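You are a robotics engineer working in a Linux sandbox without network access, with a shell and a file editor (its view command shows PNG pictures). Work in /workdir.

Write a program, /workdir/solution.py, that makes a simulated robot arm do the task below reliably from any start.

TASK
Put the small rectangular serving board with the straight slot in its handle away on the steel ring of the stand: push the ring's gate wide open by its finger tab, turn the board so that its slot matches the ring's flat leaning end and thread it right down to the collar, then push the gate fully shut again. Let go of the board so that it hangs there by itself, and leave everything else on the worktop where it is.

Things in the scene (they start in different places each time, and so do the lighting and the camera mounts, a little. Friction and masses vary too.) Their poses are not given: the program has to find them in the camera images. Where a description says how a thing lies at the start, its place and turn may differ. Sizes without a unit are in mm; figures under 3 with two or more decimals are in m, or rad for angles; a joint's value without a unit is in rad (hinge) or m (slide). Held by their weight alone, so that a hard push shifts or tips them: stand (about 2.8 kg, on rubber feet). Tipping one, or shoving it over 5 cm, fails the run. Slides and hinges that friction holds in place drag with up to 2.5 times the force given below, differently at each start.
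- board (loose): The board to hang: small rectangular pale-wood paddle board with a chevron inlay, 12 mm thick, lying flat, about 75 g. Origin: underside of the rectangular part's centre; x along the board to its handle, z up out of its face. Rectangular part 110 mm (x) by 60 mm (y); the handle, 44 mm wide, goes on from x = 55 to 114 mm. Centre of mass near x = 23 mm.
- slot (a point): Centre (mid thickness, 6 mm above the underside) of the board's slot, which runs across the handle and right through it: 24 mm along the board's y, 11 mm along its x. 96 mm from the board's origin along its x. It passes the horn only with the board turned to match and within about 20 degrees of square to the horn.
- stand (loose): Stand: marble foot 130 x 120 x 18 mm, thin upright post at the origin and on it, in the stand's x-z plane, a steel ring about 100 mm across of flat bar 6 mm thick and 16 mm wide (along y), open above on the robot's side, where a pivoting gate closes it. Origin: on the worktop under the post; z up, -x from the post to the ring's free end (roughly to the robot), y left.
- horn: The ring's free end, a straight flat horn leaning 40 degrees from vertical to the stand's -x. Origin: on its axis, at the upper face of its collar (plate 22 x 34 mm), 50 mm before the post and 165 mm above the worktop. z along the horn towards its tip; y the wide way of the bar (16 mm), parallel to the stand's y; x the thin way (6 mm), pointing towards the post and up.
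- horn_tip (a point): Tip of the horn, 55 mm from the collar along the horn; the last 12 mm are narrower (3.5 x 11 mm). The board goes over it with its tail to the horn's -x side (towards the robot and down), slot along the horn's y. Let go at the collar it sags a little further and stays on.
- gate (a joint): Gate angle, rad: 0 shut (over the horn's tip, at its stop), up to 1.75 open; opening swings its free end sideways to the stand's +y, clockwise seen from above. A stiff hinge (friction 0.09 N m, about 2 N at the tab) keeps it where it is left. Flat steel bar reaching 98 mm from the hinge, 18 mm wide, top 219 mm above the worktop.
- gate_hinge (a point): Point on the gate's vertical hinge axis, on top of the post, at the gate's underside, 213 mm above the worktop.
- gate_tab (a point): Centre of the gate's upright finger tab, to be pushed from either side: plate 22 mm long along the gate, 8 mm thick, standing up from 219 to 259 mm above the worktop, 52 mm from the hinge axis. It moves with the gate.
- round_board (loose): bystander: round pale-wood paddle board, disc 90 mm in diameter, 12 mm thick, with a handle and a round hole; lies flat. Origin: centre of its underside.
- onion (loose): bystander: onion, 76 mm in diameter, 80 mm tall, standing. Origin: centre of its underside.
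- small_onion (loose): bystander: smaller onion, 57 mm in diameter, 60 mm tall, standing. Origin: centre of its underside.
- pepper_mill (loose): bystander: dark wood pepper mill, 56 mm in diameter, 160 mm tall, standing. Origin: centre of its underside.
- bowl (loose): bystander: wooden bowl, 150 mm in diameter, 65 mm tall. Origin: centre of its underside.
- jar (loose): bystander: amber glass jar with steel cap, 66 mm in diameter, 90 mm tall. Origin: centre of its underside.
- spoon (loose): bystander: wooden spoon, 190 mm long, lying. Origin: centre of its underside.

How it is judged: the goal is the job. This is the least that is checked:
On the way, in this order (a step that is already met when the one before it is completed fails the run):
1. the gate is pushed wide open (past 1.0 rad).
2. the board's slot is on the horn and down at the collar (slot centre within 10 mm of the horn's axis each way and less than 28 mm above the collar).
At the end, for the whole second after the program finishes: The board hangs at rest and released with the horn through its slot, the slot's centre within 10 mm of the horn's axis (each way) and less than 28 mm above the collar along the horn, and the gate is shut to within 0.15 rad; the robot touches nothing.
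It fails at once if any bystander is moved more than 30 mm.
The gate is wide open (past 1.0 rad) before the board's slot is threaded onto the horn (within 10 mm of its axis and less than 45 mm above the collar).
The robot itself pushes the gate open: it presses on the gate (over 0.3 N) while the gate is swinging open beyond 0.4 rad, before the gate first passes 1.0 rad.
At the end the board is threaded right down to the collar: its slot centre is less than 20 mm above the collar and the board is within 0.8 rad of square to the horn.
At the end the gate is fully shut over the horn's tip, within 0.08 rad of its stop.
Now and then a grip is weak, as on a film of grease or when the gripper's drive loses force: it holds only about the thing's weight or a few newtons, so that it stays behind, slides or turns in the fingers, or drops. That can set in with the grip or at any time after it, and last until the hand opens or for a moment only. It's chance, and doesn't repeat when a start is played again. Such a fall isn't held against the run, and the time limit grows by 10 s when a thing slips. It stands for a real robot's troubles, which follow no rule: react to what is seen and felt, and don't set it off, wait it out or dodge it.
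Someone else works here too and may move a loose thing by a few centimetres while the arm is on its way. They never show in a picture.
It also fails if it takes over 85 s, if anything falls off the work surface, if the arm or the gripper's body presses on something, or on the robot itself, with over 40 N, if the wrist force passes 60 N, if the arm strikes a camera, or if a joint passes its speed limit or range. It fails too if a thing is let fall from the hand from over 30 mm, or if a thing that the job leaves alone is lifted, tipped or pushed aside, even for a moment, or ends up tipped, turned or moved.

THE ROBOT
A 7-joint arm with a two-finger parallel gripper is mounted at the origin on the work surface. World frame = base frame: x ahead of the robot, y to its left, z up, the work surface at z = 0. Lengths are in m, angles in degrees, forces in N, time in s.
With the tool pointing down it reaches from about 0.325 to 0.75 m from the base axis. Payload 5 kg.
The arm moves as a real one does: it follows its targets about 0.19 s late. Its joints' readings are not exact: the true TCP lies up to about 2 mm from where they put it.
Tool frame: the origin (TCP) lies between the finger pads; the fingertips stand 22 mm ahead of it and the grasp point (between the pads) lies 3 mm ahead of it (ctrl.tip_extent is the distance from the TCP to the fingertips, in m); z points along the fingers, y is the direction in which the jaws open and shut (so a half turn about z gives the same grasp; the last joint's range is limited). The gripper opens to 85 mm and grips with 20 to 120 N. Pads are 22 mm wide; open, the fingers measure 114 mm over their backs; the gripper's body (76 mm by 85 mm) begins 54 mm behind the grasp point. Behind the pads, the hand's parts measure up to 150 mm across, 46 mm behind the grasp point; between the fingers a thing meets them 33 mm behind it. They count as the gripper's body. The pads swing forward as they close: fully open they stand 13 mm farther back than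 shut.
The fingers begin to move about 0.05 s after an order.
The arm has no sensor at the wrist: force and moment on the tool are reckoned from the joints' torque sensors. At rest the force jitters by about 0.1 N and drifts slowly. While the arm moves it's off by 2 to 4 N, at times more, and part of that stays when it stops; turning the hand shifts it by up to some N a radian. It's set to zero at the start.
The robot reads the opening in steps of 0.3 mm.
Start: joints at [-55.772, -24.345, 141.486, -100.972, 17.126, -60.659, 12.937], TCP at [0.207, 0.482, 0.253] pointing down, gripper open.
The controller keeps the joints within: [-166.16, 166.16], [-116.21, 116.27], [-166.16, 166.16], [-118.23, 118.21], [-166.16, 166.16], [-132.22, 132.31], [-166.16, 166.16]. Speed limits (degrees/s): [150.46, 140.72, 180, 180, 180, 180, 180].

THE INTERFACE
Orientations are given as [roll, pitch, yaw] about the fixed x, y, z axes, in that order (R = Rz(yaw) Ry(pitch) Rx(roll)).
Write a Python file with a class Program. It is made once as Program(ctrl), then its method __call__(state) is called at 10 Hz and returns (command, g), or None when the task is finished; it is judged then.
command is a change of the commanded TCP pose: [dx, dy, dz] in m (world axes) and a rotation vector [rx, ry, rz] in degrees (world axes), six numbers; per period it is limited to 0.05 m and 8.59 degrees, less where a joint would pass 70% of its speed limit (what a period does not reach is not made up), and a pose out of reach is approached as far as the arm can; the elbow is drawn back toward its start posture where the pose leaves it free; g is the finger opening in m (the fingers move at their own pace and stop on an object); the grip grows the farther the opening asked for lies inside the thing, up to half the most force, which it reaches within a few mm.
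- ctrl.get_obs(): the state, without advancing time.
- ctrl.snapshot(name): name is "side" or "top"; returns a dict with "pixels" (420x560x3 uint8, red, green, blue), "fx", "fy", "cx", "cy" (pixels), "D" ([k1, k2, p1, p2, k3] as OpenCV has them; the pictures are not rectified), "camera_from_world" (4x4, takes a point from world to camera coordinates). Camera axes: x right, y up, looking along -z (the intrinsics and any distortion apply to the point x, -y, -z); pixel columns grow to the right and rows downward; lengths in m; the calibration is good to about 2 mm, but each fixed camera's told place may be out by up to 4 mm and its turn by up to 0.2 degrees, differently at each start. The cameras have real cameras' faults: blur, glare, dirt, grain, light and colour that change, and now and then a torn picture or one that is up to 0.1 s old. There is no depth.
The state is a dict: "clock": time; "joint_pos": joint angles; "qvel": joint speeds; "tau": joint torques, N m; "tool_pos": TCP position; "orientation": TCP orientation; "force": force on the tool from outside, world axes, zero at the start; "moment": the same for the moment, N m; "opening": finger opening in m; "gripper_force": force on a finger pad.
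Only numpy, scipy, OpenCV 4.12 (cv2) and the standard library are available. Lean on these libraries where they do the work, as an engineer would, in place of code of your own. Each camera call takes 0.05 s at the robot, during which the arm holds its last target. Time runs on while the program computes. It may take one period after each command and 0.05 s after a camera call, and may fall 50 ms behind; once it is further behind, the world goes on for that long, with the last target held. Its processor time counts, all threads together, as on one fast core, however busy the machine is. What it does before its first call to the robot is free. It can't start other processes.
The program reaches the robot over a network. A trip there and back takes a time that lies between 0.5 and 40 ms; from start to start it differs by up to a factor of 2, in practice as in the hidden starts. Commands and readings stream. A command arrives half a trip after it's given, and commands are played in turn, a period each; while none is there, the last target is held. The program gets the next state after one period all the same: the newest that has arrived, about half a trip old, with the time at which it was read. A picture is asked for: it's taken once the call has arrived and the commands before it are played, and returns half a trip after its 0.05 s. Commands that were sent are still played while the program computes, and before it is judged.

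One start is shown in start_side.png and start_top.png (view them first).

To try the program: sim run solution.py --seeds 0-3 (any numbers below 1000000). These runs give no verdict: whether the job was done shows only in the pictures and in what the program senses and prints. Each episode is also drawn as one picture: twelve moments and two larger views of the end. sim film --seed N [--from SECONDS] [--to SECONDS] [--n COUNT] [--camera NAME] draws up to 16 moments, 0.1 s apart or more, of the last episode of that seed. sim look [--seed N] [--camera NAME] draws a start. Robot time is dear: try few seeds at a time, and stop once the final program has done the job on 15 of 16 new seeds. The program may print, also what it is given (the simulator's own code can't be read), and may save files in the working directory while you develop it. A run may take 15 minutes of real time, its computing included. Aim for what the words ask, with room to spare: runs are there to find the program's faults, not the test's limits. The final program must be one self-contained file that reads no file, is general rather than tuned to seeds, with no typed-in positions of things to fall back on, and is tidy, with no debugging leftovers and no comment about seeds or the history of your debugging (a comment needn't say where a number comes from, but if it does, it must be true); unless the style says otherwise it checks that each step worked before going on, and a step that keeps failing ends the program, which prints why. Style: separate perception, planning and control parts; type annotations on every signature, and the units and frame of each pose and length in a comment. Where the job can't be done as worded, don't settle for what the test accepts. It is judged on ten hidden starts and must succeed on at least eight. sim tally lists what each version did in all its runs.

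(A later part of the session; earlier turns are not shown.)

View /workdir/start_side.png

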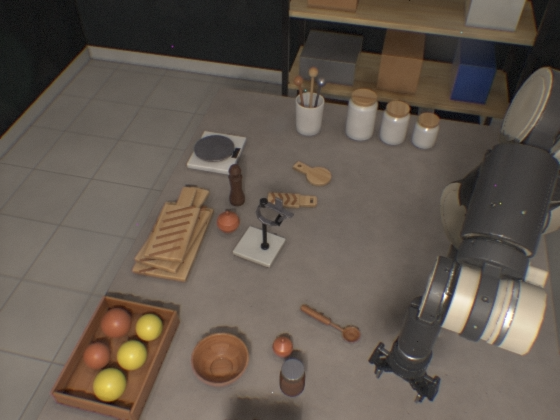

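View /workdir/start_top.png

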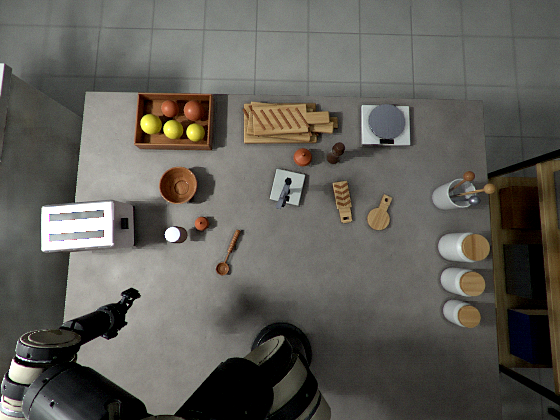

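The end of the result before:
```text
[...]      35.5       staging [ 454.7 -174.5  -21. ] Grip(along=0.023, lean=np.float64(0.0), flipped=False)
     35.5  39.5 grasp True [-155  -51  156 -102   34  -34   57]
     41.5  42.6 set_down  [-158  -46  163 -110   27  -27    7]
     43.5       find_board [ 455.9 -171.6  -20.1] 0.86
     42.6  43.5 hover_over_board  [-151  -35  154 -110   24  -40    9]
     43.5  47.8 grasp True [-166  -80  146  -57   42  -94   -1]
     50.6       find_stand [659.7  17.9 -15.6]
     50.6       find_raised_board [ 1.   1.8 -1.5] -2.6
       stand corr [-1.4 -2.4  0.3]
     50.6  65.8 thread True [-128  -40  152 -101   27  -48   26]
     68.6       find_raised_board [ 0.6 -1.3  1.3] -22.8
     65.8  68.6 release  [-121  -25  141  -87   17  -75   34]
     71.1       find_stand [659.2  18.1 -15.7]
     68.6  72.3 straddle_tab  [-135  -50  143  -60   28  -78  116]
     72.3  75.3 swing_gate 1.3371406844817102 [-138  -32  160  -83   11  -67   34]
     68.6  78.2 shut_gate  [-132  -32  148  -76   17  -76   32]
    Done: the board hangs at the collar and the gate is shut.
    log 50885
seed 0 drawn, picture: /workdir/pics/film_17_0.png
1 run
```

```bash
cd /workdir/dev; cat > tr.py <<'E'
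import sys,pickle;sys.path.insert(0,'/workdir')
from solution import *
np.set_printoptions(precision=1,suppress=True,linewidth=200)
L=pickle.load(open('/workdir/dev/runs/%s.pkl'%sys.argv[1],'rb'));a=list(map(float,sys.argv[2:]))
for i,(tag,st,T,C,j) in enumerate(L['log']):
    if any(x<=st['clock']<=y for x,y in zip(a[::2],a[1::2])):
        p=T[:3,3]*1e3;F=st['force'];e=(C-T)[:3,3]*1e3
        if tag=='thread':
            k,S,B=[t for t in L['thread'] if t[0]<=i][-1];H=S@HORN;p=((inv(H)@T@inv(B)@SLOT)[:3,3]-[0,0,.006])*1e3;F=F@H[:3,:3];e=e@H[:3,:3]
        print('%.1f'%st['clock'],tag,p,e,F,'j%.1f o%.1f g%.1f'%(j*1e3,st['opening']*1e3,st['gripper_force']))
E
cat > fits.py <<'E'
import sys,pickle,cv2,numpy as np
rows=[]
for k in sys.argv[1:]:
  L=pickle.load(open('/workdir/dev/runs/%s.pkl'%k,'rb'));t=[]
  for n,im,uv,faces,hid in L['fits'][-7:]:
    c=(uv.min(0)+uv.max(0))/2;o=np.round(c-45).astype(int).clip(0,(470,330));z=im[o[1]:o[1]+90,o[0]:o[0]+90];h=hid[o[1]:o[1]+90,o[0]:o[0]+90]
    z=cv2.resize(z,None,fx=3,fy=3,interpolation=cv2.INTER_CUBIC);q=np.round(((uv-o+.5)*3-.5)*16).astype('i4')
    for sp,l in faces:
        if cv2.contourArea(q[sp],True)<-256*60:cv2.polylines(z,[q[sp]],True,(0,255,0),1,shift=4)
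    cv2.drawContours(z,cv2.findContours(cv2.resize(h.astype('u1'),None,fx=3,fy=3,interpolation=0),1,1)[0],-1,(0,120,255));t.append(z)
  rows.append(np.hstack(t+[t[0]*0]*(7-len(t))))
cv2.imwrite('/workdir/dev/z.png',np.vstack(rows)[...,::-1])
E
python3 tr.py 50885 14.2 16.1 38.4 39.8 46.6 48.2 50.6 67 74.8 77.5; python3 fits.py 50885
```

View /workdir/dev/z.png

View /workdir/pics/film_17_0.png

```text
14.2 grasp [ 522.7 -176.6   23.7] [ 1.   0.3 -3.8] [-0.7 -9.7  0.7] j78.0 o78.1 g0.0
14.3 grasp [ 523.1 -176.3   21.5] [ 0.6  0.1 -1.6] [  0.3 -10.6  -0.2] j78.0 o78.1 g0.0
14.4 grasp [ 523.7 -176.1   21. ] [-0.  -0.2 -1.1] [  0.7 -11.    0.1] j78.0 o78.1 g0.0
14.5 grasp [ 524.1 -175.9   20.9] [-0.4 -0.4 -1. ] [  0.4 -10.9   0.6] j68.0 o78.1 g0.0
14.6 grasp [ 524.2 -175.8   20.9] [-0.5 -0.5 -1. ] [  0.3 -11.1  -0.4] j62.0 o74.7 g0.0
14.7 grasp [ 524.2 -175.8   20.8] [-0.5 -0.5 -0.9] [  0.3 -10.8  -0.6] j60.0 o64.6 g0.0
14.8 grasp [ 524.  -175.8   20.5] [-0.4 -0.5 -0.6] [  0.3 -11.    0.5] j58.5 o60.2 g0.3
14.9 grasp [ 524.1 -175.8   20.4] [-0.4 -0.4 -0.5] [-7.4 -6.1 44.8] j58.5 o59.2 g30.7
15.0 grasp [ 524.1 -175.8   20.5] [-0.4 -0.4 -0.1] [-7.1 -6.7 42.4] j58.5 o59.2 g31.5
15.1 grasp [ 524.1 -175.8   20.4] [-0.4 -0.5  0.5] [  0.3 -10.4  -1. ] j58.5 o59.2 g31.7
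15.2 grasp [ 524.  -175.8   20.3] [-0.4 -0.5  1.6] [  0.2 -11.2  -0.4] j58.5 o59.9 g7.4
15.3 grasp [ 524.  -175.8   20.3] [-0.4 -0.5  2.6] [  0.1 -10.7  -0.1] j58.5 o59.9 g3.5
15.4 grasp [ 523.8 -176.2   20.7] [-0.1 -0.1  2.2] [  0.5 -10.9  -1.2] j50.0 o59.9 g3.3
15.5 grasp [ 523.8 -176.5   21.8] [-0.1  0.3  1.1] [ -0.1 -10.9  -1.4] j50.0 o59.9 g3.1
15.6  [ 524.1 -176.3   22.8] [-0.4  0.   3.1] [  1.9 -10.1  -1.3] j50.0 o59.9 g2.9
15.7  [ 524.2 -175.9   23.3] [-0.5 -0.4  8.6] [ 2.8 -9.6 -1.2] j50.0 o59.9 g2.8
15.8  [ 523.7 -175.9   24. ] [ 0.  -0.4 16.9] [  0.4 -10.   -1.5] j50.0 o59.9 g2.6
15.9  [ 522.9 -176.3   26.6] [-0.7 -0.2 23.5] [ 1.2 -8.  -2.6] j50.0 o59.9 g3.2
16.0 survey_again [ 522.7 -176.5   32.6] [-0.5  0.  25.1] [ 2.  -9.9 -1.9] j78.0 o52.0 g0.0
38.4 grasp [ 517.  -177.9   20.8] [-0.3 -0.4 -0.9] [  2.  -10.4   0.7] j68.0 o78.1 g0.0
38.5 grasp [ 517.1 -177.7   20.7] [-0.4 -0.6 -0.8] [  1.7 -10.2   0.1] j62.0 o74.7 g0.0
38.6 grasp [ 517.1 -177.6   20.6] [-0.4 -0.7 -0.7] [  1.3 -10.2  -0.2] j60.0 o64.6 g0.0
38.7 grasp [ 517.1 -177.7   20.5] [-0.4 -0.6 -0.6] [ 1.2 -9.7  0. ] j58.5 o60.2 g0.0
38.8 grasp [ 517.1 -177.8   20.5] [-0.4 -0.5 -0.6] [-6.1 -1.1 40.3] j58.5 o59.2 g30.6
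38.9 grasp [ 517.1 -177.8   20.6] [-0.4 -0.5 -0.2] [-5.9 -0.9 36. ] j58.5 o59.2 g31.4
39.0 grasp [ 517.1 -177.8   20.6] [-0.4 -0.5  0.3] [-5.8 -1.4 36.3] j58.5 o59.2 g31.4
39.1 grasp [ 517.1 -177.8   20.6] [-0.4 -0.5  1.3] [-4.2 -3.6 24.4] j58.5 o59.2 g31.3
39.2 grasp [ 517.2 -177.9   20.7] [-0.5 -0.4  2.2] [ 0.3 -8.2  2.8] j58.5 o59.2 g31.6
39.3 grasp [ 517.4 -178.1   21. ] [-0.7 -0.2  1.9] [ 1.1 -9.8 -1.6] j50.0 o58.9 g31.8
39.4 grasp [ 517.2 -177.9   21.6] [-0.5 -0.4  1.3] [ 1.5 -9.5 -1.3] j50.0 o58.0 g65.6
39.5  [ 517.1 -178.1   22.6] [-0.4 -0.2  3.3] [ 0.3 -9.1 -1.8] j50.0 o58.0 g65.4
39.6  [ 517.1 -178.3   23.2] [-0.4  0.   8.7] [ 1.  -8.5 -1.1] j50.0 o58.0 g65.4
39.7  [ 516.5 -178.4   24. ] [ 0.2  0.1 16.9] [ 1.9 -9.3 -1.9] j50.0 o58.0 g65.4
46.7 grasp [ 459.3 -172.4   23.9] [-0.4 -0.3 -1. ] [ 2.3 -5.6 -2.7] j68.0 o78.1 g0.0
46.8 grasp [ 459.4 -172.4   23.8] [-0.5 -0.4 -0.9] [ 2.3 -5.7 -3.2] j62.0 o74.7 g0.0
46.9 grasp [ 459.4 -172.4   23.8] [-0.5 -0.3 -0.9] [ 3.  -5.6 -3. ] j60.0 o64.6 g0.0
47.0 grasp [ 459.2 -172.4   23.6] [-0.3 -0.3 -0.7] [ 2.8 -5.6 -1.2] j58.5 o60.2 g1.1
47.1 grasp [ 459.2 -172.5   23.5] [-0.3 -0.2 -0.6] [ 7.8 -4.5 20.4] j58.5 o58.9 g22.3
47.2 grasp [ 459.3 -172.5   23.6] [-0.4 -0.2 -0.2] [ 4.7 -1.9 15.1] j58.5 o58.9 g23.2
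47.3 grasp [ 459.3 -172.5   23.6] [-0.4 -0.2  0.3] [ 4.6 -1.8 15.1] j58.5 o58.9 g23.2
47.4 grasp [ 459.3 -172.5   23.6] [-0.4 -0.2  1.3] [ 5.2 -2.2 14.3] j58.5 o58.9 g23.2
47.5 grasp [ 459.3 -172.5   23.6] [-0.4 -0.2  2.3] [ 4.2 -1.8 10.1] j58.5 o58.9 g23.1
47.6 grasp [ 459.4 -172.5   23.8] [-0.5 -0.2  2.1] [ 1.9 -4.5 -3.6] j50.0 o58.9 g22.6
47.7 grasp [ 459.5 -172.6   24.3] [-0.6 -0.1  1.6] [ 2.  -5.3 -3.3] j50.0 o57.0 g63.8
47.8  [ 459.3 -172.6   25.2] [-0.3 -0.1  8.2] [ 1.  -5.4 -5. ] j50.0 o56.7 g63.5
47.9  [ 459.3 -172.6   25.9] [-0.3 -0.2 22.5] [ 2.5 -5.1 -4.6] j50.0 o56.7 g63.5
48.0  [ 458.3 -172.9   28.1] [ 0.6  0.1 42.8] [ 2.8 -4.  -6.4] j50.0 o56.7 g63.5
48.1  [ 457.2 -173.1   35.5] [ 1.8  0.4 65.4] [ 2.4 -5.7 -7.1] j50.0 o56.7 g63.5
48.2  [ 457.2 -173.1   50.8] [ 1.7  0.4 80.1] [ 2.4 -5.6 -6.5] j50.0 o56.7 g63.5
51.2 thread [-0.2  3.2 84.3] [ 0.1 -0.9 -4.6] [ 2.6 -4.6 -4. ] j50.0 o56.7 g63.7
51.3 thread [-0.5  3.  83.8] [ 0.6 -1.4 -8.7] [ 2.2 -3.4 -3.8] j50.0 o56.7 g63.7
51.4 thread [-0.3  3.6 82. ] [  0.6  -2.8 -12.2] [ 2.9 -3.6 -4.6] j50.0 o56.7 g63.7
51.5 thread [-0.1  3.6 78.4] [  0.5  -3.2 -12.7] [ 3.3 -2.8 -3. ] j50.0 o56.7 g63.7
51.6 thread [ 0.   2.3 73.2] [  0.3  -2.3 -10.3] [ 2.5 -3.5 -3.5] j50.0 o56.7 g63.7
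51.7 thread [ 0.1  0.1 67.5] [ 0.2 -0.2 -6.1] [ 2.4 -4.3 -4.4] j50.0 o56.7 g63.7
51.8 thread [ 0.  -1.7 63.1] [ 0.1  1.5 -2.4] [ 3.6 -4.  -4.2] j50.0 o56.7 g63.7
51.9 thread [-0.1 -1.5 60.9] [ 0.2  1.3 -0.6] [ 1.9 -3.9 -4.1] j50.0 o56.7 g63.8
52.0 thread [-0.  -0.6 60.4] [ 0.1  0.4 -0.3] [ 1.5 -5.  -4. ] j50.0 o56.7 g63.7
52.1 thread [-0.1  0.7 60.7] [ 0.2 -0.6 -0.7] [ 1.8 -4.6 -5.6] j50.0 o56.7 g63.7
52.2 thread [-0.3  1.2 61. ] [ 0.3 -1.2 -1.1] [ 1.3 -5.2 -5.2] j50.0 o56.7 g63.7
52.3 thread [-0.   1.2 60.8] [ 0.  -1.2 -1.8] [ 1.3 -5.1 -6.1] j50.0 o56.7 g63.7
52.4 thread [ 0.2  0.9 60.5] [-0.2 -0.9 -2.5] [ 1.5 -5.5 -5.5] j50.0 o56.7 g63.7
52.5 thread [ 0.2  0.7 60.1] [-0.2 -0.7 -3. ] [ 2.4 -5.3 -5.2] j50.0 o56.7 g63.7
52.6 thread [-0.1  0.3 59.3] [ 0.1 -0.3 -3.3] [ 3.5 -4.7 -4.8] j50.0 o56.7 g63.8
52.7 thread [-0.1  0.1 58.3] [ 0.1 -0.1 -3.3] [ 3.1 -4.6 -6.2] j50.0 o56.7 g63.7
52.8 thread [ 0.1  0.  57.3] [-0.  -0.1 -3.2] [ 3.  -3.6 -5.1] j50.0 o56.7 g63.7
52.9 thread [ 0.1  0.  56.3] [-0.1 -0.1 -3.2] [ 3.1 -3.6 -3.9] j50.0 o56.7 g63.7
53.0 thread [ 0.1  0.1 55.3] [-0.1 -0.1 -3.2] [ 3.5 -3.5 -4. ] j50.0 o56.7 g63.7
53.1 thread [ 0.1  0.2 54.3] [-0.1 -0.2 -3.2] [ 2.7 -3.4 -3.4] j50.0 o56.7 g63.7
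53.2 thread [ 0.1  0.2 53.2] [-0.1 -0.2 -3.2] [ 3.4 -3.9 -3.2] j50.0 o56.7 g63.7
53.3 thread [ 0.1  0.2 52.2] [-0.  -0.2 -3.2] [ 4.1 -3.5 -4.1] j50.0 o56.7 g63.7
53.4 thread [ 0.1  0.2 51.3] [-0.1 -0.2 -3.2] [ 2.3 -3.4 -3.7] j50.0 o56.7 g63.7
53.5 thread [ 0.2  0.2 50.3] [-0.1 -0.2 -3.2] [ 2.5 -3.5 -2.3] j50.0 o56.7 g63.7
53.6 thread [ 0.2  0.2 49.3] [-0.1 -0.2 -3.2] [ 2.8 -4.  -4. ] j50.0 o56.7 g63.7
53.7 thread [ 0.2  0.2 48.3] [-0.1 -0.2 -3.2] [ 2.  -5.3 -4.8] j50.0 o56.7 g63.7
53.8 thread [ 0.2  0.2 47.3] [-0.1 -0.2 -3.2] [ 2.1 -5.  -2.6] j50.0 o56.7 g63.7
53.9 thread [ 0.2  0.2 46.3] [-0.1 -0.2 -3.2] [ 2.6 -5.  -2.8] j50.0 o56.7 g63.7
54.0 thread [ 0.2  0.2 45.3] [-0.1 -0.2 -3.2] [ 2.8 -4.8 -3.7] j50.0 o56.7 g63.7
54.1 thread [ 0.2  0.2 44.3] [-0.1 -0.2 -3.2] [ 3.4 -3.9 -2.6] j50.0 o56.7 g63.7
54.2 thread [ 0.2  0.2 43.3] [-0.1 -0.2 -1.2] [ 3.9 -4.  -2.3] j50.0 o56.7 g63.7
54.3 thread [ 0.2  0.2 42.3] [-0.1 -0.2  1.3] [ 3.3 -4.2 -1.9] j50.0 o56.7 g63.8
54.4 thread [ 0.1 -0.  41.8] [-0.1  0.   3.4] [ 2.  -3.3 -1.8] j50.0 o56.7 g63.7
54.5 thread [ 0.7 -0.  42.3] [-0.6 -0.1  4.6] [ 2.5 -2.6 -2.3] j50.0 o56.7 g63.7
54.6 thread [ 0.8 -0.5 43.7] [-0.8  0.3  3.7] [ 2.6 -3.9 -4.3] j50.0 o56.7 g63.7
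54.7 thread [ 0.8 -0.1 45.5] [-0.8 -0.   1.9] [ 3.  -4.1 -4.4] j50.0 o56.7 g63.7
54.8 thread [ 0.8  0.6 46.9] [-0.7 -0.7  0.5] [ 3.7 -4.1 -4.4] j50.0 o56.7 g63.7
54.9 thread [ 0.7  0.9 47.5] [-0.6 -0.9 -0.1] [ 4.5 -4.  -4.5] j50.0 o56.7 g63.8
55.0 thread [ 0.4  0.9 47.6] [-0.3 -0.9 -0.2] [ 1.6 -3.6 -4.4] j50.0 o56.7 g63.8
55.1 thread [-0.3  1.  47.6] [ 0.3 -0.9 -0.3] [ 2.7 -3.7 -5.3] j50.0 o56.7 g63.8
55.2 thread [-0.2  0.8 47.5] [ 1.3 -0.7 -0.2] [ 2.4 -3.9 -5.4] j50.0 o56.7 g63.7
55.3 thread [-0.   0.4 47.5] [ 2.1 -0.4 -0.2] [ 2.1 -3.  -5.2] j50.0 o56.7 g63.7
55.4 thread [ 0.2  0.  47.6] [ 2.8 -0.  -0.3] [ 2.6 -2.5 -5. ] j50.0 o56.7 g63.7
55.5 thread [ 1.1 -0.2 47.5] [ 3.   0.2 -0.1] [ 2.5 -3.8 -5.2] j50.0 o56.7 g63.7
55.6 thread [ 2.2 -0.  47.5] [ 2.8 -0.  -0.1] [ 1.9 -3.7 -4.8] j50.0 o56.7 g63.7
55.7 thread [ 3.2  0.  47.5] [ 2.9 -0.1 -0.1] [ 3.1 -5.1 -4.2] j50.0 o56.7 g63.7
55.8 thread [ 4.2  0.1 47.5] [ 2.9 -0.1 -0.1] [ 2.5 -4.7 -4.3] j50.0 o56.7 g63.7
55.9 thread [ 5.2  0.1 47.5] [ 2.9 -0.2 -0.2] [ 1.4 -4.  -4.6] j50.0 o56.7 g63.7
56.0 thread [ 6.2  0.2 47.5] [ 2.9 -0.2 -0.2] [-0.1 -4.5 -4.6] j50.0 o56.7 g63.7
56.1 thread [ 6.7  0.2 47.7] [-3.  -0.2 -0.4] [-4.  -3.6 -3.7] j50.0 o56.7 g64.3
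56.2 thread [ 7.4  0.1 47.7] [-3.7 -0.1 -0.5] [-5.6 -4.7 -4.4] j50.0 o56.7 g64.4
56.3 thread [ 6.7  0.1 47.7] [-3.1 -0.1 -0.5] [-3.2 -3.1 -4.8] j50.0 o56.7 g64.5
56.4 thread [ 5.7 -0.1 47.3] [-2.  0.  0.] [ 3.5 -2.9 -5.5] j50.0 o56.7 g64.5
56.5 thread [ 4.8  0.  47.6] [-1.1 -0.1 -0.2] [ 3.4 -3.6 -4.6] j50.0 o56.7 g64.5
56.6 thread [ 4.3  0.2 47.6] [-0.6 -0.3 -0.3] [ 4.5 -3.8 -4. ] j50.0 o56.7 g64.6
56.7 thread [ 4.   0.5 47.7] [-1.3 -0.5 -0.3] [ 3.5 -3.6 -3.8] j50.0 o56.7 g64.6
56.8 thread [ 3.7  0.9 47.7] [-2.  -0.8 -0.3] [ 3.7 -4.  -3.7] j50.0 o56.7 g64.6
56.9 thread [ 3.4  0.8 47.6] [-2.7 -0.7 -0.3] [ 3.3 -4.8 -3.3] j50.0 o56.7 g64.6
57.0 thread [ 2.6  0.4 47.6] [-2.9 -0.4 -0.3] [ 3.3 -4.4 -3.9] j50.0 o56.7 g64.6
57.1 thread [ 1.8  0.3 47.6] [-3.1 -0.3 -0.2] [ 3.6 -2.8 -4.1] j50.0 o56.7 g64.5
57.2 thread [ 1.   0.1 47.5] [-3.3 -0.1 -0.1] [ 5.8 -2.6 -4.8] j50.0 o56.7 g64.5
57.3 thread [ 0.6 -0.1 47.3] [3.  0.  0.2] [ 9.5 -1.5 -4.8] j50.0 o56.7 g64.5
57.4 thread [-0.  -0.2 47.3] [3.7 0.  0.3] [10.8 -1.4 -5.5] j50.0 o56.7 g64.5
57.5 thread [ 0.6  0.2 47.4] [ 3.  -0.2  0.1] [ 7.7 -2.6 -5.3] j50.0 o56.7 g64.5
57.6 thread [ 1.8  0.3 47.7] [ 1.8 -0.3 -0.3] [ 2.5 -4.2 -5. ] j50.0 o56.7 g64.5
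57.7 thread [ 2.9  0.  47.4] [ 0.7 -0.  -0.1] [ 1.9 -3.4 -3.7] j50.0 o56.7 g64.5
57.8 thread [ 3.3 -0.  47.4] [ 0.3  0.  -0.1] [ 2.5 -2.8 -4.6] j50.0 o56.7 g64.4
57.9 thread [ 3.5  0.1 47.5] [ 0.1 -0.1 -0.2] [ 2.3 -3.4 -4.6] j50.0 o56.7 g64.5
58.0 thread [ 3.6  0.2 47.6] [ 0.  -0.2 -0.3] [ 1.9 -2.9 -5.3] j50.0 o56.7 g64.5
58.1 thread [ 3.6  0.2 47.7] [ 0.1 -0.2 -0.4] [ 2.2 -2.7 -4.7] j50.0 o56.7 g64.5
58.2 thread [ 3.5  0.1 47.7] [ 0.1  0.9 -0.4] [ 2.1 -3.1 -4.6] j50.0 o56.7 g64.5
58.3 thread [ 3.6  0.2 47.7] [ 0.1  1.8 -0.4] [ 1.8 -3.5 -3.8] j50.0 o56.7 g64.5
58.4 thread [ 3.6  0.3 47.7] [ 0.   2.6 -0.4] [ 2.3 -3.9 -4.1] j50.0 o56.7 g64.6
58.5 thread [ 3.7  1.1 47.6] [-0.1  2.9 -0.3] [ 2.8 -3.9 -4.4] j50.0 o56.7 g64.6
58.6 thread [ 3.8  2.  47.6] [-0.2  3.  -0.2] [ 2.5 -3.2 -4.8] j50.0 o56.7 g64.6
58.7 thread [ 3.9  2.8 47.5] [-0.2  3.1 -0.1] [ 2.7 -4.4 -4.3] j50.0 o56.7 g64.6
58.8 thread [ 4.   3.7 47.4] [-0.3  3.2 -0. ] [ 2.  -3.9 -5.5] j50.0 o56.7 g64.6
58.9 thread [ 4.   4.6 47.3] [-0.4  3.2  0.1] [ 1.  -3.5 -4.8] j50.0 o56.7 g64.6
59.0 thread [ 4.1  5.8 47.3] [-0.4  3.1  0.1] [ 2.6 -4.9 -4.2] j50.0 o56.7 g64.6
59.1 thread [ 4.1  7.1 47.4] [-0.4  2.8  0. ] [ 3.2 -4.9 -5.1] j50.0 o56.7 g64.6
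59.2 thread [ 3.9  8.2 47.5] [-0.3  2.7 -0.1] [ 2.2 -4.6 -4.3] j50.0 o56.7 g64.6
59.3 thread [ 3.9  9.  47.5] [-0.2 -5.1 -0.1] [ 3.2 -7.5 -4.5] j50.0 o56.7 g64.8
59.4 thread [ 3.8  9.6 47.5] [-0.2 -5.7 -0.2] [ 3.7 -9.1 -5.6] j50.0 o56.7 g65.1
59.5 thread [ 3.6  9.4 47.7] [ 0.1 -5.2 -0.4] [ 3.4 -6.  -5.5] j50.0 o56.7 g64.9
59.6 thread [ 3.5  7.4 47.8] [ 0.1 -3.3 -0.5] [ 3.2 -3.6 -3.9] j50.0 o56.7 g64.6
59.7 thread [ 4.   5.7 48. ] [-0.4 -1.7 -0.6] [ 2.9 -2.9 -5.2] j50.0 o56.7 g64.6
59.8 thread [ 4.2  4.9 47.9] [-0.6 -0.9 -0.5] [ 2.3 -3.5 -5.4] j50.0 o56.7 g64.6
59.9 thread [ 4.   4.6 47.7] [-0.3 -1.6 -0.4] [ 3.2 -3.7 -4.9] j50.0 o56.7 g64.6
60.0 thread [ 3.7  4.5 47.6] [-0.1 -2.5 -0.2] [ 3.6 -3.6 -5.8] j50.0 o56.7 g64.6
60.1 thread [ 3.6  4.1 47.5] [ 0.1 -3.  -0.1] [ 3.  -3.3 -6.1] j50.0 o56.7 g64.6
60.2 thread [ 3.6  3.2 47.5] [ 0.1 -3.2 -0.1] [ 2.8 -3.1 -5.9] j50.0 o56.7 g64.6
60.3 thread [ 3.7  2.2 47.5] [-0.1 -3.2 -0.2] [ 2.5 -3.2 -4. ] j50.0 o56.7 g64.6
60.4 thread [ 3.9  1.2 47.6] [-0.2 -3.2 -0.3] [ 1.6 -2.7 -4.7] j50.0 o56.7 g64.6
60.5 thread [ 3.9  0.2 47.6] [-0.2 -3.3 -0.3] [ 2.4 -2.  -5.4] j50.0 o56.7 g64.5
60.6 thread [ 3.9 -0.5 47.6] [-0.2 -3.5 -0.2] [ 3.  -0.7 -5.1] j50.0 o56.7 g64.3
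60.7 thread [ 3.9 -1.1 47.6] [-0.2  5.  -0.2] [ 3.7  1.7 -4. ] j50.0 o56.7 g64.1
60.8 thread [ 3.9 -1.8 47.6] [-0.2  5.7 -0.2] [ 2.7  2.7 -5.3] j50.0 o56.7 g64.0
60.9 thread [ 4.  -1.3 47.6] [-0.4  5.  -0.2] [ 2.3 -0.8 -5. ] j50.0 o56.7 g64.2
61.0 thread [ 4.2  0.8 47.6] [-0.6  2.9 -0.2] [ 5.1 -4.5 -4.7] j50.0 o56.7 g64.6
61.1 thread [ 3.9  2.5 47.4] [-0.2  1.3 -0. ] [ 2.6 -5.2 -5.4] j50.0 o56.7 g64.6
61.2 thread [ 3.6  3.3 47.3] [ 0.1  0.6 -0. ] [ 3.  -5.2 -4.8] j50.0 o56.7 g64.6
61.3 thread [ 3.5  3.7 47.3] [0.2 0.2 0. ] [ 3.2 -4.8 -5.4] j50.0 o56.7 g64.6
61.4 thread [ 3.5  4.1 47.4] [ 0.2 -0.1 -0.1] [ 3.6 -4.3 -4.5] j50.0 o56.7 g64.6
61.5 thread [ 3.5  4.5 47.6] [ 0.2 -0.5 -0.3] [ 2.5 -4.3 -3.8] j50.0 o56.7 g64.6
61.6 thread [ 3.5  4.7 47.8] [ 0.1 -0.7 -0.4] [ 1.8 -4.3 -4.5] j50.0 o56.7 g64.6
61.7 thread [ 3.6  4.5 47.8] [ 0.1 -0.5 -0.4] [ 1.6 -4.3 -4.7] j50.0 o56.7 g64.6
61.8 thread [ 3.6  4.2 47.7] [ 0.  -0.3 -0.4] [ 1.7 -4.2 -4.8] j50.0 o56.7 g64.6
61.9 thread [ 3.6  4.1 47.7] [ 0.  -0.2 -0.4] [ 1.9 -3.3 -5.3] j50.0 o56.7 g64.6
62.0 thread [ 3.7  4.2 47.6] [-0.1 -0.2 -0.3] [ 2.2 -3.4 -5.2] j50.0 o56.7 g64.6
62.1 thread [ 3.8  4.2 47.6] [-0.2 -0.3 -0.3] [ 2.8 -3.4 -5.3] j50.0 o56.7 g64.6
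62.2 thread [ 3.9  4.3 47.6] [-0.2 -0.4 -1.2] [ 2.5 -3.4 -4.8] j50.0 o56.7 g64.6
62.3 thread [ 3.9  4.3 47.6] [-0.3 -0.4 -2.2] [ 2.1 -3.8 -4.5] j50.0 o56.7 g64.6
62.4 thread [ 3.8  4.3 47.4] [-0.2 -0.4 -3. ] [ 2.3 -3.9 -3.8] j50.0 o56.7 g64.6
62.5 thread [ 3.8  4.2 46.8] [-0.2 -0.4 -3.5] [ 2.4 -4.7 -3.6] j50.0 o56.7 g64.6
62.6 thread [ 3.9  4.2 45.8] [-0.3 -0.3 -3.4] [ 2.3 -4.9 -4.1] j50.0 o56.7 g64.6
62.7 thread [ 3.8  4.  44.6] [-0.2 -0.1 -3.3] [ 3.  -4.5 -4. ] j50.0 o56.7 g64.6
62.8 thread [ 3.7  3.9 43.5] [-0.  -0.  -3.1] [ 1.5 -5.  -4.7] j50.0 o56.7 g64.6
62.9 thread [ 3.7  4.  42.5] [-0.  -0.1 -3.1] [ 2.  -3.5 -4.2] j50.0 o56.7 g64.6
63.0 thread [ 3.7  4.1 41.5] [-0.1 -0.2 -3.2] [ 2.  -3.8 -3.4] j50.0 o56.7 g64.6
63.1 thread [ 3.8  4.1 40.6] [-0.2 -0.2 -3.3] [ 3.7 -4.4 -2.4] j50.0 o56.7 g64.6
63.2 thread [ 3.8  4.2 39.6] [-0.2 -0.3 -3.3] [ 3.4 -4.  -3.3] j50.0 o56.7 g64.6
63.3 thread [ 3.8  4.1 38.6] [-0.1 -0.2 -4.7] [ 2.9 -3.8 -4.3] j50.0 o56.7 g64.6
63.4 thread [ 3.8  4.1 37.6] [-0.1 -0.2 -6.2] [ 3.4 -3.6 -3.3] j50.0 o56.7 g64.6
63.5 thread [ 3.9  4.4 36.2] [-0.3 -0.5 -7.3] [ 2.5 -4.  -3.6] j50.0 o56.7 g64.6
63.6 thread [ 4.1  4.4 34.1] [-0.4 -0.5 -7.7] [ 3.  -4.2 -3.7] j50.0 o56.7 g64.6
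63.7 thread [ 4.   4.  31.5] [-0.4 -0.  -7.6] [ 3.5 -4.6 -3.9] j50.0 o56.7 g64.6
63.8 thread [ 3.8  3.8 28.8] [-0.1  0.2 -7.5] [ 2.3 -4.5 -3.8] j50.0 o56.7 g64.6
63.9 thread [ 3.7  3.8 26.3] [-0.1  0.2 -7.5] [ 2.7 -3.4 -4.2] j50.0 o56.7 g64.6
64.0 thread [ 3.8  4.  24. ] [-0.1 -0.  -7.6] [ 3.5 -4.1 -3.7] j50.0 o56.7 g64.6
64.1 thread [ 3.8  4.1 21.6] [-0.2 -0.2 -7.7] [ 2.9 -4.2 -2.6] j50.0 o56.7 g64.6
64.2 thread [ 3.9  4.2 19.1] [-0.2 -0.2 -7.8] [ 2.3 -4.5 -3.3] j50.0 o56.7 g64.6
64.3 thread [ 3.8  4.2 16.6] [-0.2 -0.2 -7.7] [ 2.5 -4.4 -2.8] j50.0 o56.7 g64.6
64.4 thread [ 3.8  4.1 14.1] [-0.1 -0.2 -7.7] [ 3.9 -4.5 -2.7] j50.0 o56.7 g64.6
64.5 thread [ 3.8  4.1 11.6] [-0.1 -0.2 -6.2] [ 2.6 -3.7 -3.9] j50.0 o56.7 g64.6
64.6 thread [3.8 4.1 9.1] [-0.1 -0.2 -4.7] [ 2.5 -4.1 -4.4] j50.0 o56.7 g64.6
64.7 thread [3.6 3.9 7. ] [ 0.  -0.  -3.6] [ 2.2 -4.  -3.8] j50.0 o56.7 g64.6
64.8 thread [3.5 3.9 5.6] [ 0.2 -0.  -3.3] [ 3.  -3.3 -3.8] j50.0 o56.7 g64.6
64.9 thread [3.6 4.3 4.7] [ 0.1 -0.5 -3.4] [ 2.4 -4.4 -3.3] j50.0 o56.7 g64.6
65.0 thread [3.8 4.5 3.8] [-0.2 -0.7 -3.5] [ 2.7 -4.4 -4.2] j50.0 o56.7 g64.6
65.1 thread [3.9 4.5 2.8] [-0.2 -0.6 -3.5] [ 2.6 -4.9 -3.3] j50.0 o56.7 g64.6
65.2 thread [3.8 4.4 1.7] [-0.2 -0.5 -3.4] [ 2.7 -3.8 -3.2] j50.0 o56.7 g64.6
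65.3 thread [3.7 4.2 0.6] [-0.1 -0.3 -3.3] [ 2.2 -2.8 -3.2] j50.0 o56.7 g64.6
65.4 thread [ 3.7  4.2 -0.4] [-0.  -0.2 -3.2] [ 2.7 -3.6 -1.7] j50.0 o56.7 g64.7
65.5 thread [ 3.7  4.1 -1.4] [-0.1 -0.2 -3.2] [ 2.8 -3.9 -2.3] j50.0 o56.7 g64.7
65.6 thread [ 3.8  4.2 -2.4] [-0.1 -0.2 -3.3] [ 2.2 -3.6 -2. ] j50.0 o56.7 g64.7
65.7 thread [ 3.8  4.2 -3.4] [-0.1 -0.3  1.1] [ 2.7 -3.9 -1.4] j50.0 o56.7 g64.7
65.8 release [535.4  54.2 122.6] [-1.4  0.2  1.5] [ 1.7 -5.4  0.6] j58.5 o56.7 g64.7
65.9 release [535.5  53.9 122.5] [-1.5  0.5  1.6] [ 2.4 -6.3  0.6] j59.5 o58.3 g28.5
66.0 release [534.9  54.1 123.2] [-0.9  0.3  0.9] [ 4.1 -5.8 -1.5] j60.0 o59.5 g11.6
66.1 release [534.6  54.8 124.2] [-0.6 -0.4 -0.1] [ 3.9 -6.1 -2. ] j61.0 o59.9 g3.6
66.2 release [534.7  55.  124.8] [-0.7 -0.7 -0.7] [ 4.5 -5.7 -1.2] j66.0 o60.8 g0.0
66.3 release [534.6  54.7 124.8] [-0.6 -0.4 -0.7] [ 4.2 -5.5 -0.3] j78.0 o64.6 g0.0
66.4 release [534.6  54.5 124.7] [-0.6 -0.2 -0.6] [ 4.3 -5.4  0.2] j78.0 o69.6 g0.0
66.5 release [534.4  54.7 124.6] [-0.2 -0.4  2.5] [ 4.8 -5.   0.1] j78.0 o77.8 g0.0
66.6 release [534.2  55.  124.4] [ 0.2 -0.8  8.7] [ 4.4 -5.5 -1.1] j78.0 o78.1 g0.0
66.7 release [533.5  54.6 124.7] [ 1.2 -0.5 17.3] [ 5.2 -6.5 -1.1] j78.0 o78.1 g0.0
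66.8 release [532.7  53.6 127.2] [ 2.6  0.5 26.8] [ 4.4 -4.5 -3.2] j78.0 o78.1 g0.0
66.9 release [533.6  53.1 133.7] [ 2.3  0.8 32.3] [ 4.  -4.2 -2.5] j78.0 o78.1 g0.0
67.0 release [534.6  53.5 143.5] [ 1.8  0.2 34.6] [ 4.3 -4.7 -2.2] j78.0 o78.1 g0.0
74.8 swing_gate [604.3  43.6 249.5] [ -4.3 -13.5  -0.7] [ 6.  -3.1 -0.8] j36.0 o35.9 g1.3
75.0 swing_gate [602.4  39.  249.5] [ -2.8 -11.4  -0.7] [ 4.1 -3.  -0.8] j36.0 o35.9 g1.5
75.0 swing_gate [600.9  34.8 249.6] [-1.7 -9.8 -0.8] [ 3.5 -1.4 -2.8] j36.0 o35.9 g1.6
75.2 swing_gate [600.   32.  249.5] [-0.8 -6.9 -0.7] [ 4.9 -2.2 -0.5] j36.0 o35.9 g1.4
75.2 swing_gate [599.6  29.4 249.3] [-0.4 -4.3 -0.5] [ 3.3 -0.3  2.1] j36.0 o35.9 g1.6
75.3 shut_gate [599.3  27.1 249.3] [-0.1 -2.  -0.5] [1.1 0.1 0.4] j36.0 o35.9 g1.7
75.5 shut_gate [599.2  25.3 249.6] [ 0.  -0.3 -0.8] [ 1.7 -0.8 -2.4] j36.0 o35.9 g1.6
75.5 shut_gate [599.3  24.8 249.6] [-0.1  0.2 -0.8] [ 1.9 -0.7 -0.8] j35.0 o35.9 g1.4
75.7 shut_gate [599.5  25.2 249.3] [-0.3 -0.2 -0.5] [ 4.3 -2.5  2.7] j34.0 o35.0 g1.2
75.8 shut_gate [599.4  25.5 249. ] [-0.2 -0.4 -0.2] [ 5.  -2.8  2.8] j33.0 o34.0 g1.2
75.8 shut_gate [599.4  25.5 249. ] [-0.2 -0.5 -0.2] [ 4.7 -1.9  2.9] j32.0 o33.1 g1.3
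76.0 shut_gate [599.3  25.4 249.1] [-0.1 -0.4 -0.3] [ 3.6 -1.4  2.1] j31.0 o32.1 g1.3
76.0 shut_gate [599.2  25.4 249.1] [-0.  -0.3 -0.3] [ 2.9 -1.6  2.7] j30.0 o31.2 g1.4
76.2 shut_gate [599.2  25.3 249.1] [ 0.  -0.3 -0.3] [ 2.7 -1.2  2.3] j29.0 o30.2 g1.4
76.2 shut_gate [599.2  25.3 249. ] [ 0.  -0.3 -0.2] [ 2.8 -1.3  2.2] j28.0 o29.0 g1.3
76.3 shut_gate [599.2  25.3 249. ] [ 0.  -0.3 -0.2] [ 2.8 -1.2  2. ] j27.0 o28.0 g1.3
76.5 shut_gate [599.2  25.3 249. ] [ 0.  -0.3 -0.2] [ 2.7 -1.   1.9] j26.0 o27.1 g1.3
76.5 shut_gate [599.2  25.3 249. ] [ 0.  -0.2 -0.2] [ 2.4 -1.1  1.7] j25.0 o26.1 g1.4
76.7 shut_gate [599.2  25.3 249. ] [ 0.  -0.2 -0.2] [ 2.4 -1.   1.4] j24.0 o25.2 g1.3
76.8 shut_gate [599.2  25.3 249. ] [ 0.  -0.2 -0.2] [ 2.2 -1.1  1.4] j23.0 o24.3 g1.3
76.8 shut_gate [599.2  25.3 249. ] [-0.  -0.2 -0.2] [ 2.  -1.1  1.2] j22.0 o23.0 g1.3
77.0 shut_gate [599.2  25.3 249. ] [-0.  -0.2 -0.2] [ 1.9 -1.1  1. ] j21.0 o22.1 g1.3
77.0 shut_gate [599.2  25.3 249. ] [-0.1 -0.3 -0.2] [ 1.6 -0.4  1.3] j20.0 o21.1 g1.7
77.2 leave_tab [599.3  25.5 249. ] [ 0.3  1.9 -0.2] [2.2 2.7 2.2] j36.0 o20.2 g3.2
77.2 leave_tab [599.4  25.5 249.1] [0.5 4.3 4.2] [ 3.6 -3.7 -0.2] j36.0 o23.6 g0.0
77.3 leave_tab [599.5  25.4 249.1] [ 0.7  6.7 13.2] [ 4.  -4.8 -0.6] j36.0 o35.6 g0.0
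77.5 leave_tab [599.1  26.7 250.1] [ 1.4  7.8 25.7] [ 3.2 -5.3 -0.8] j36.0 o35.9 g0.0
```

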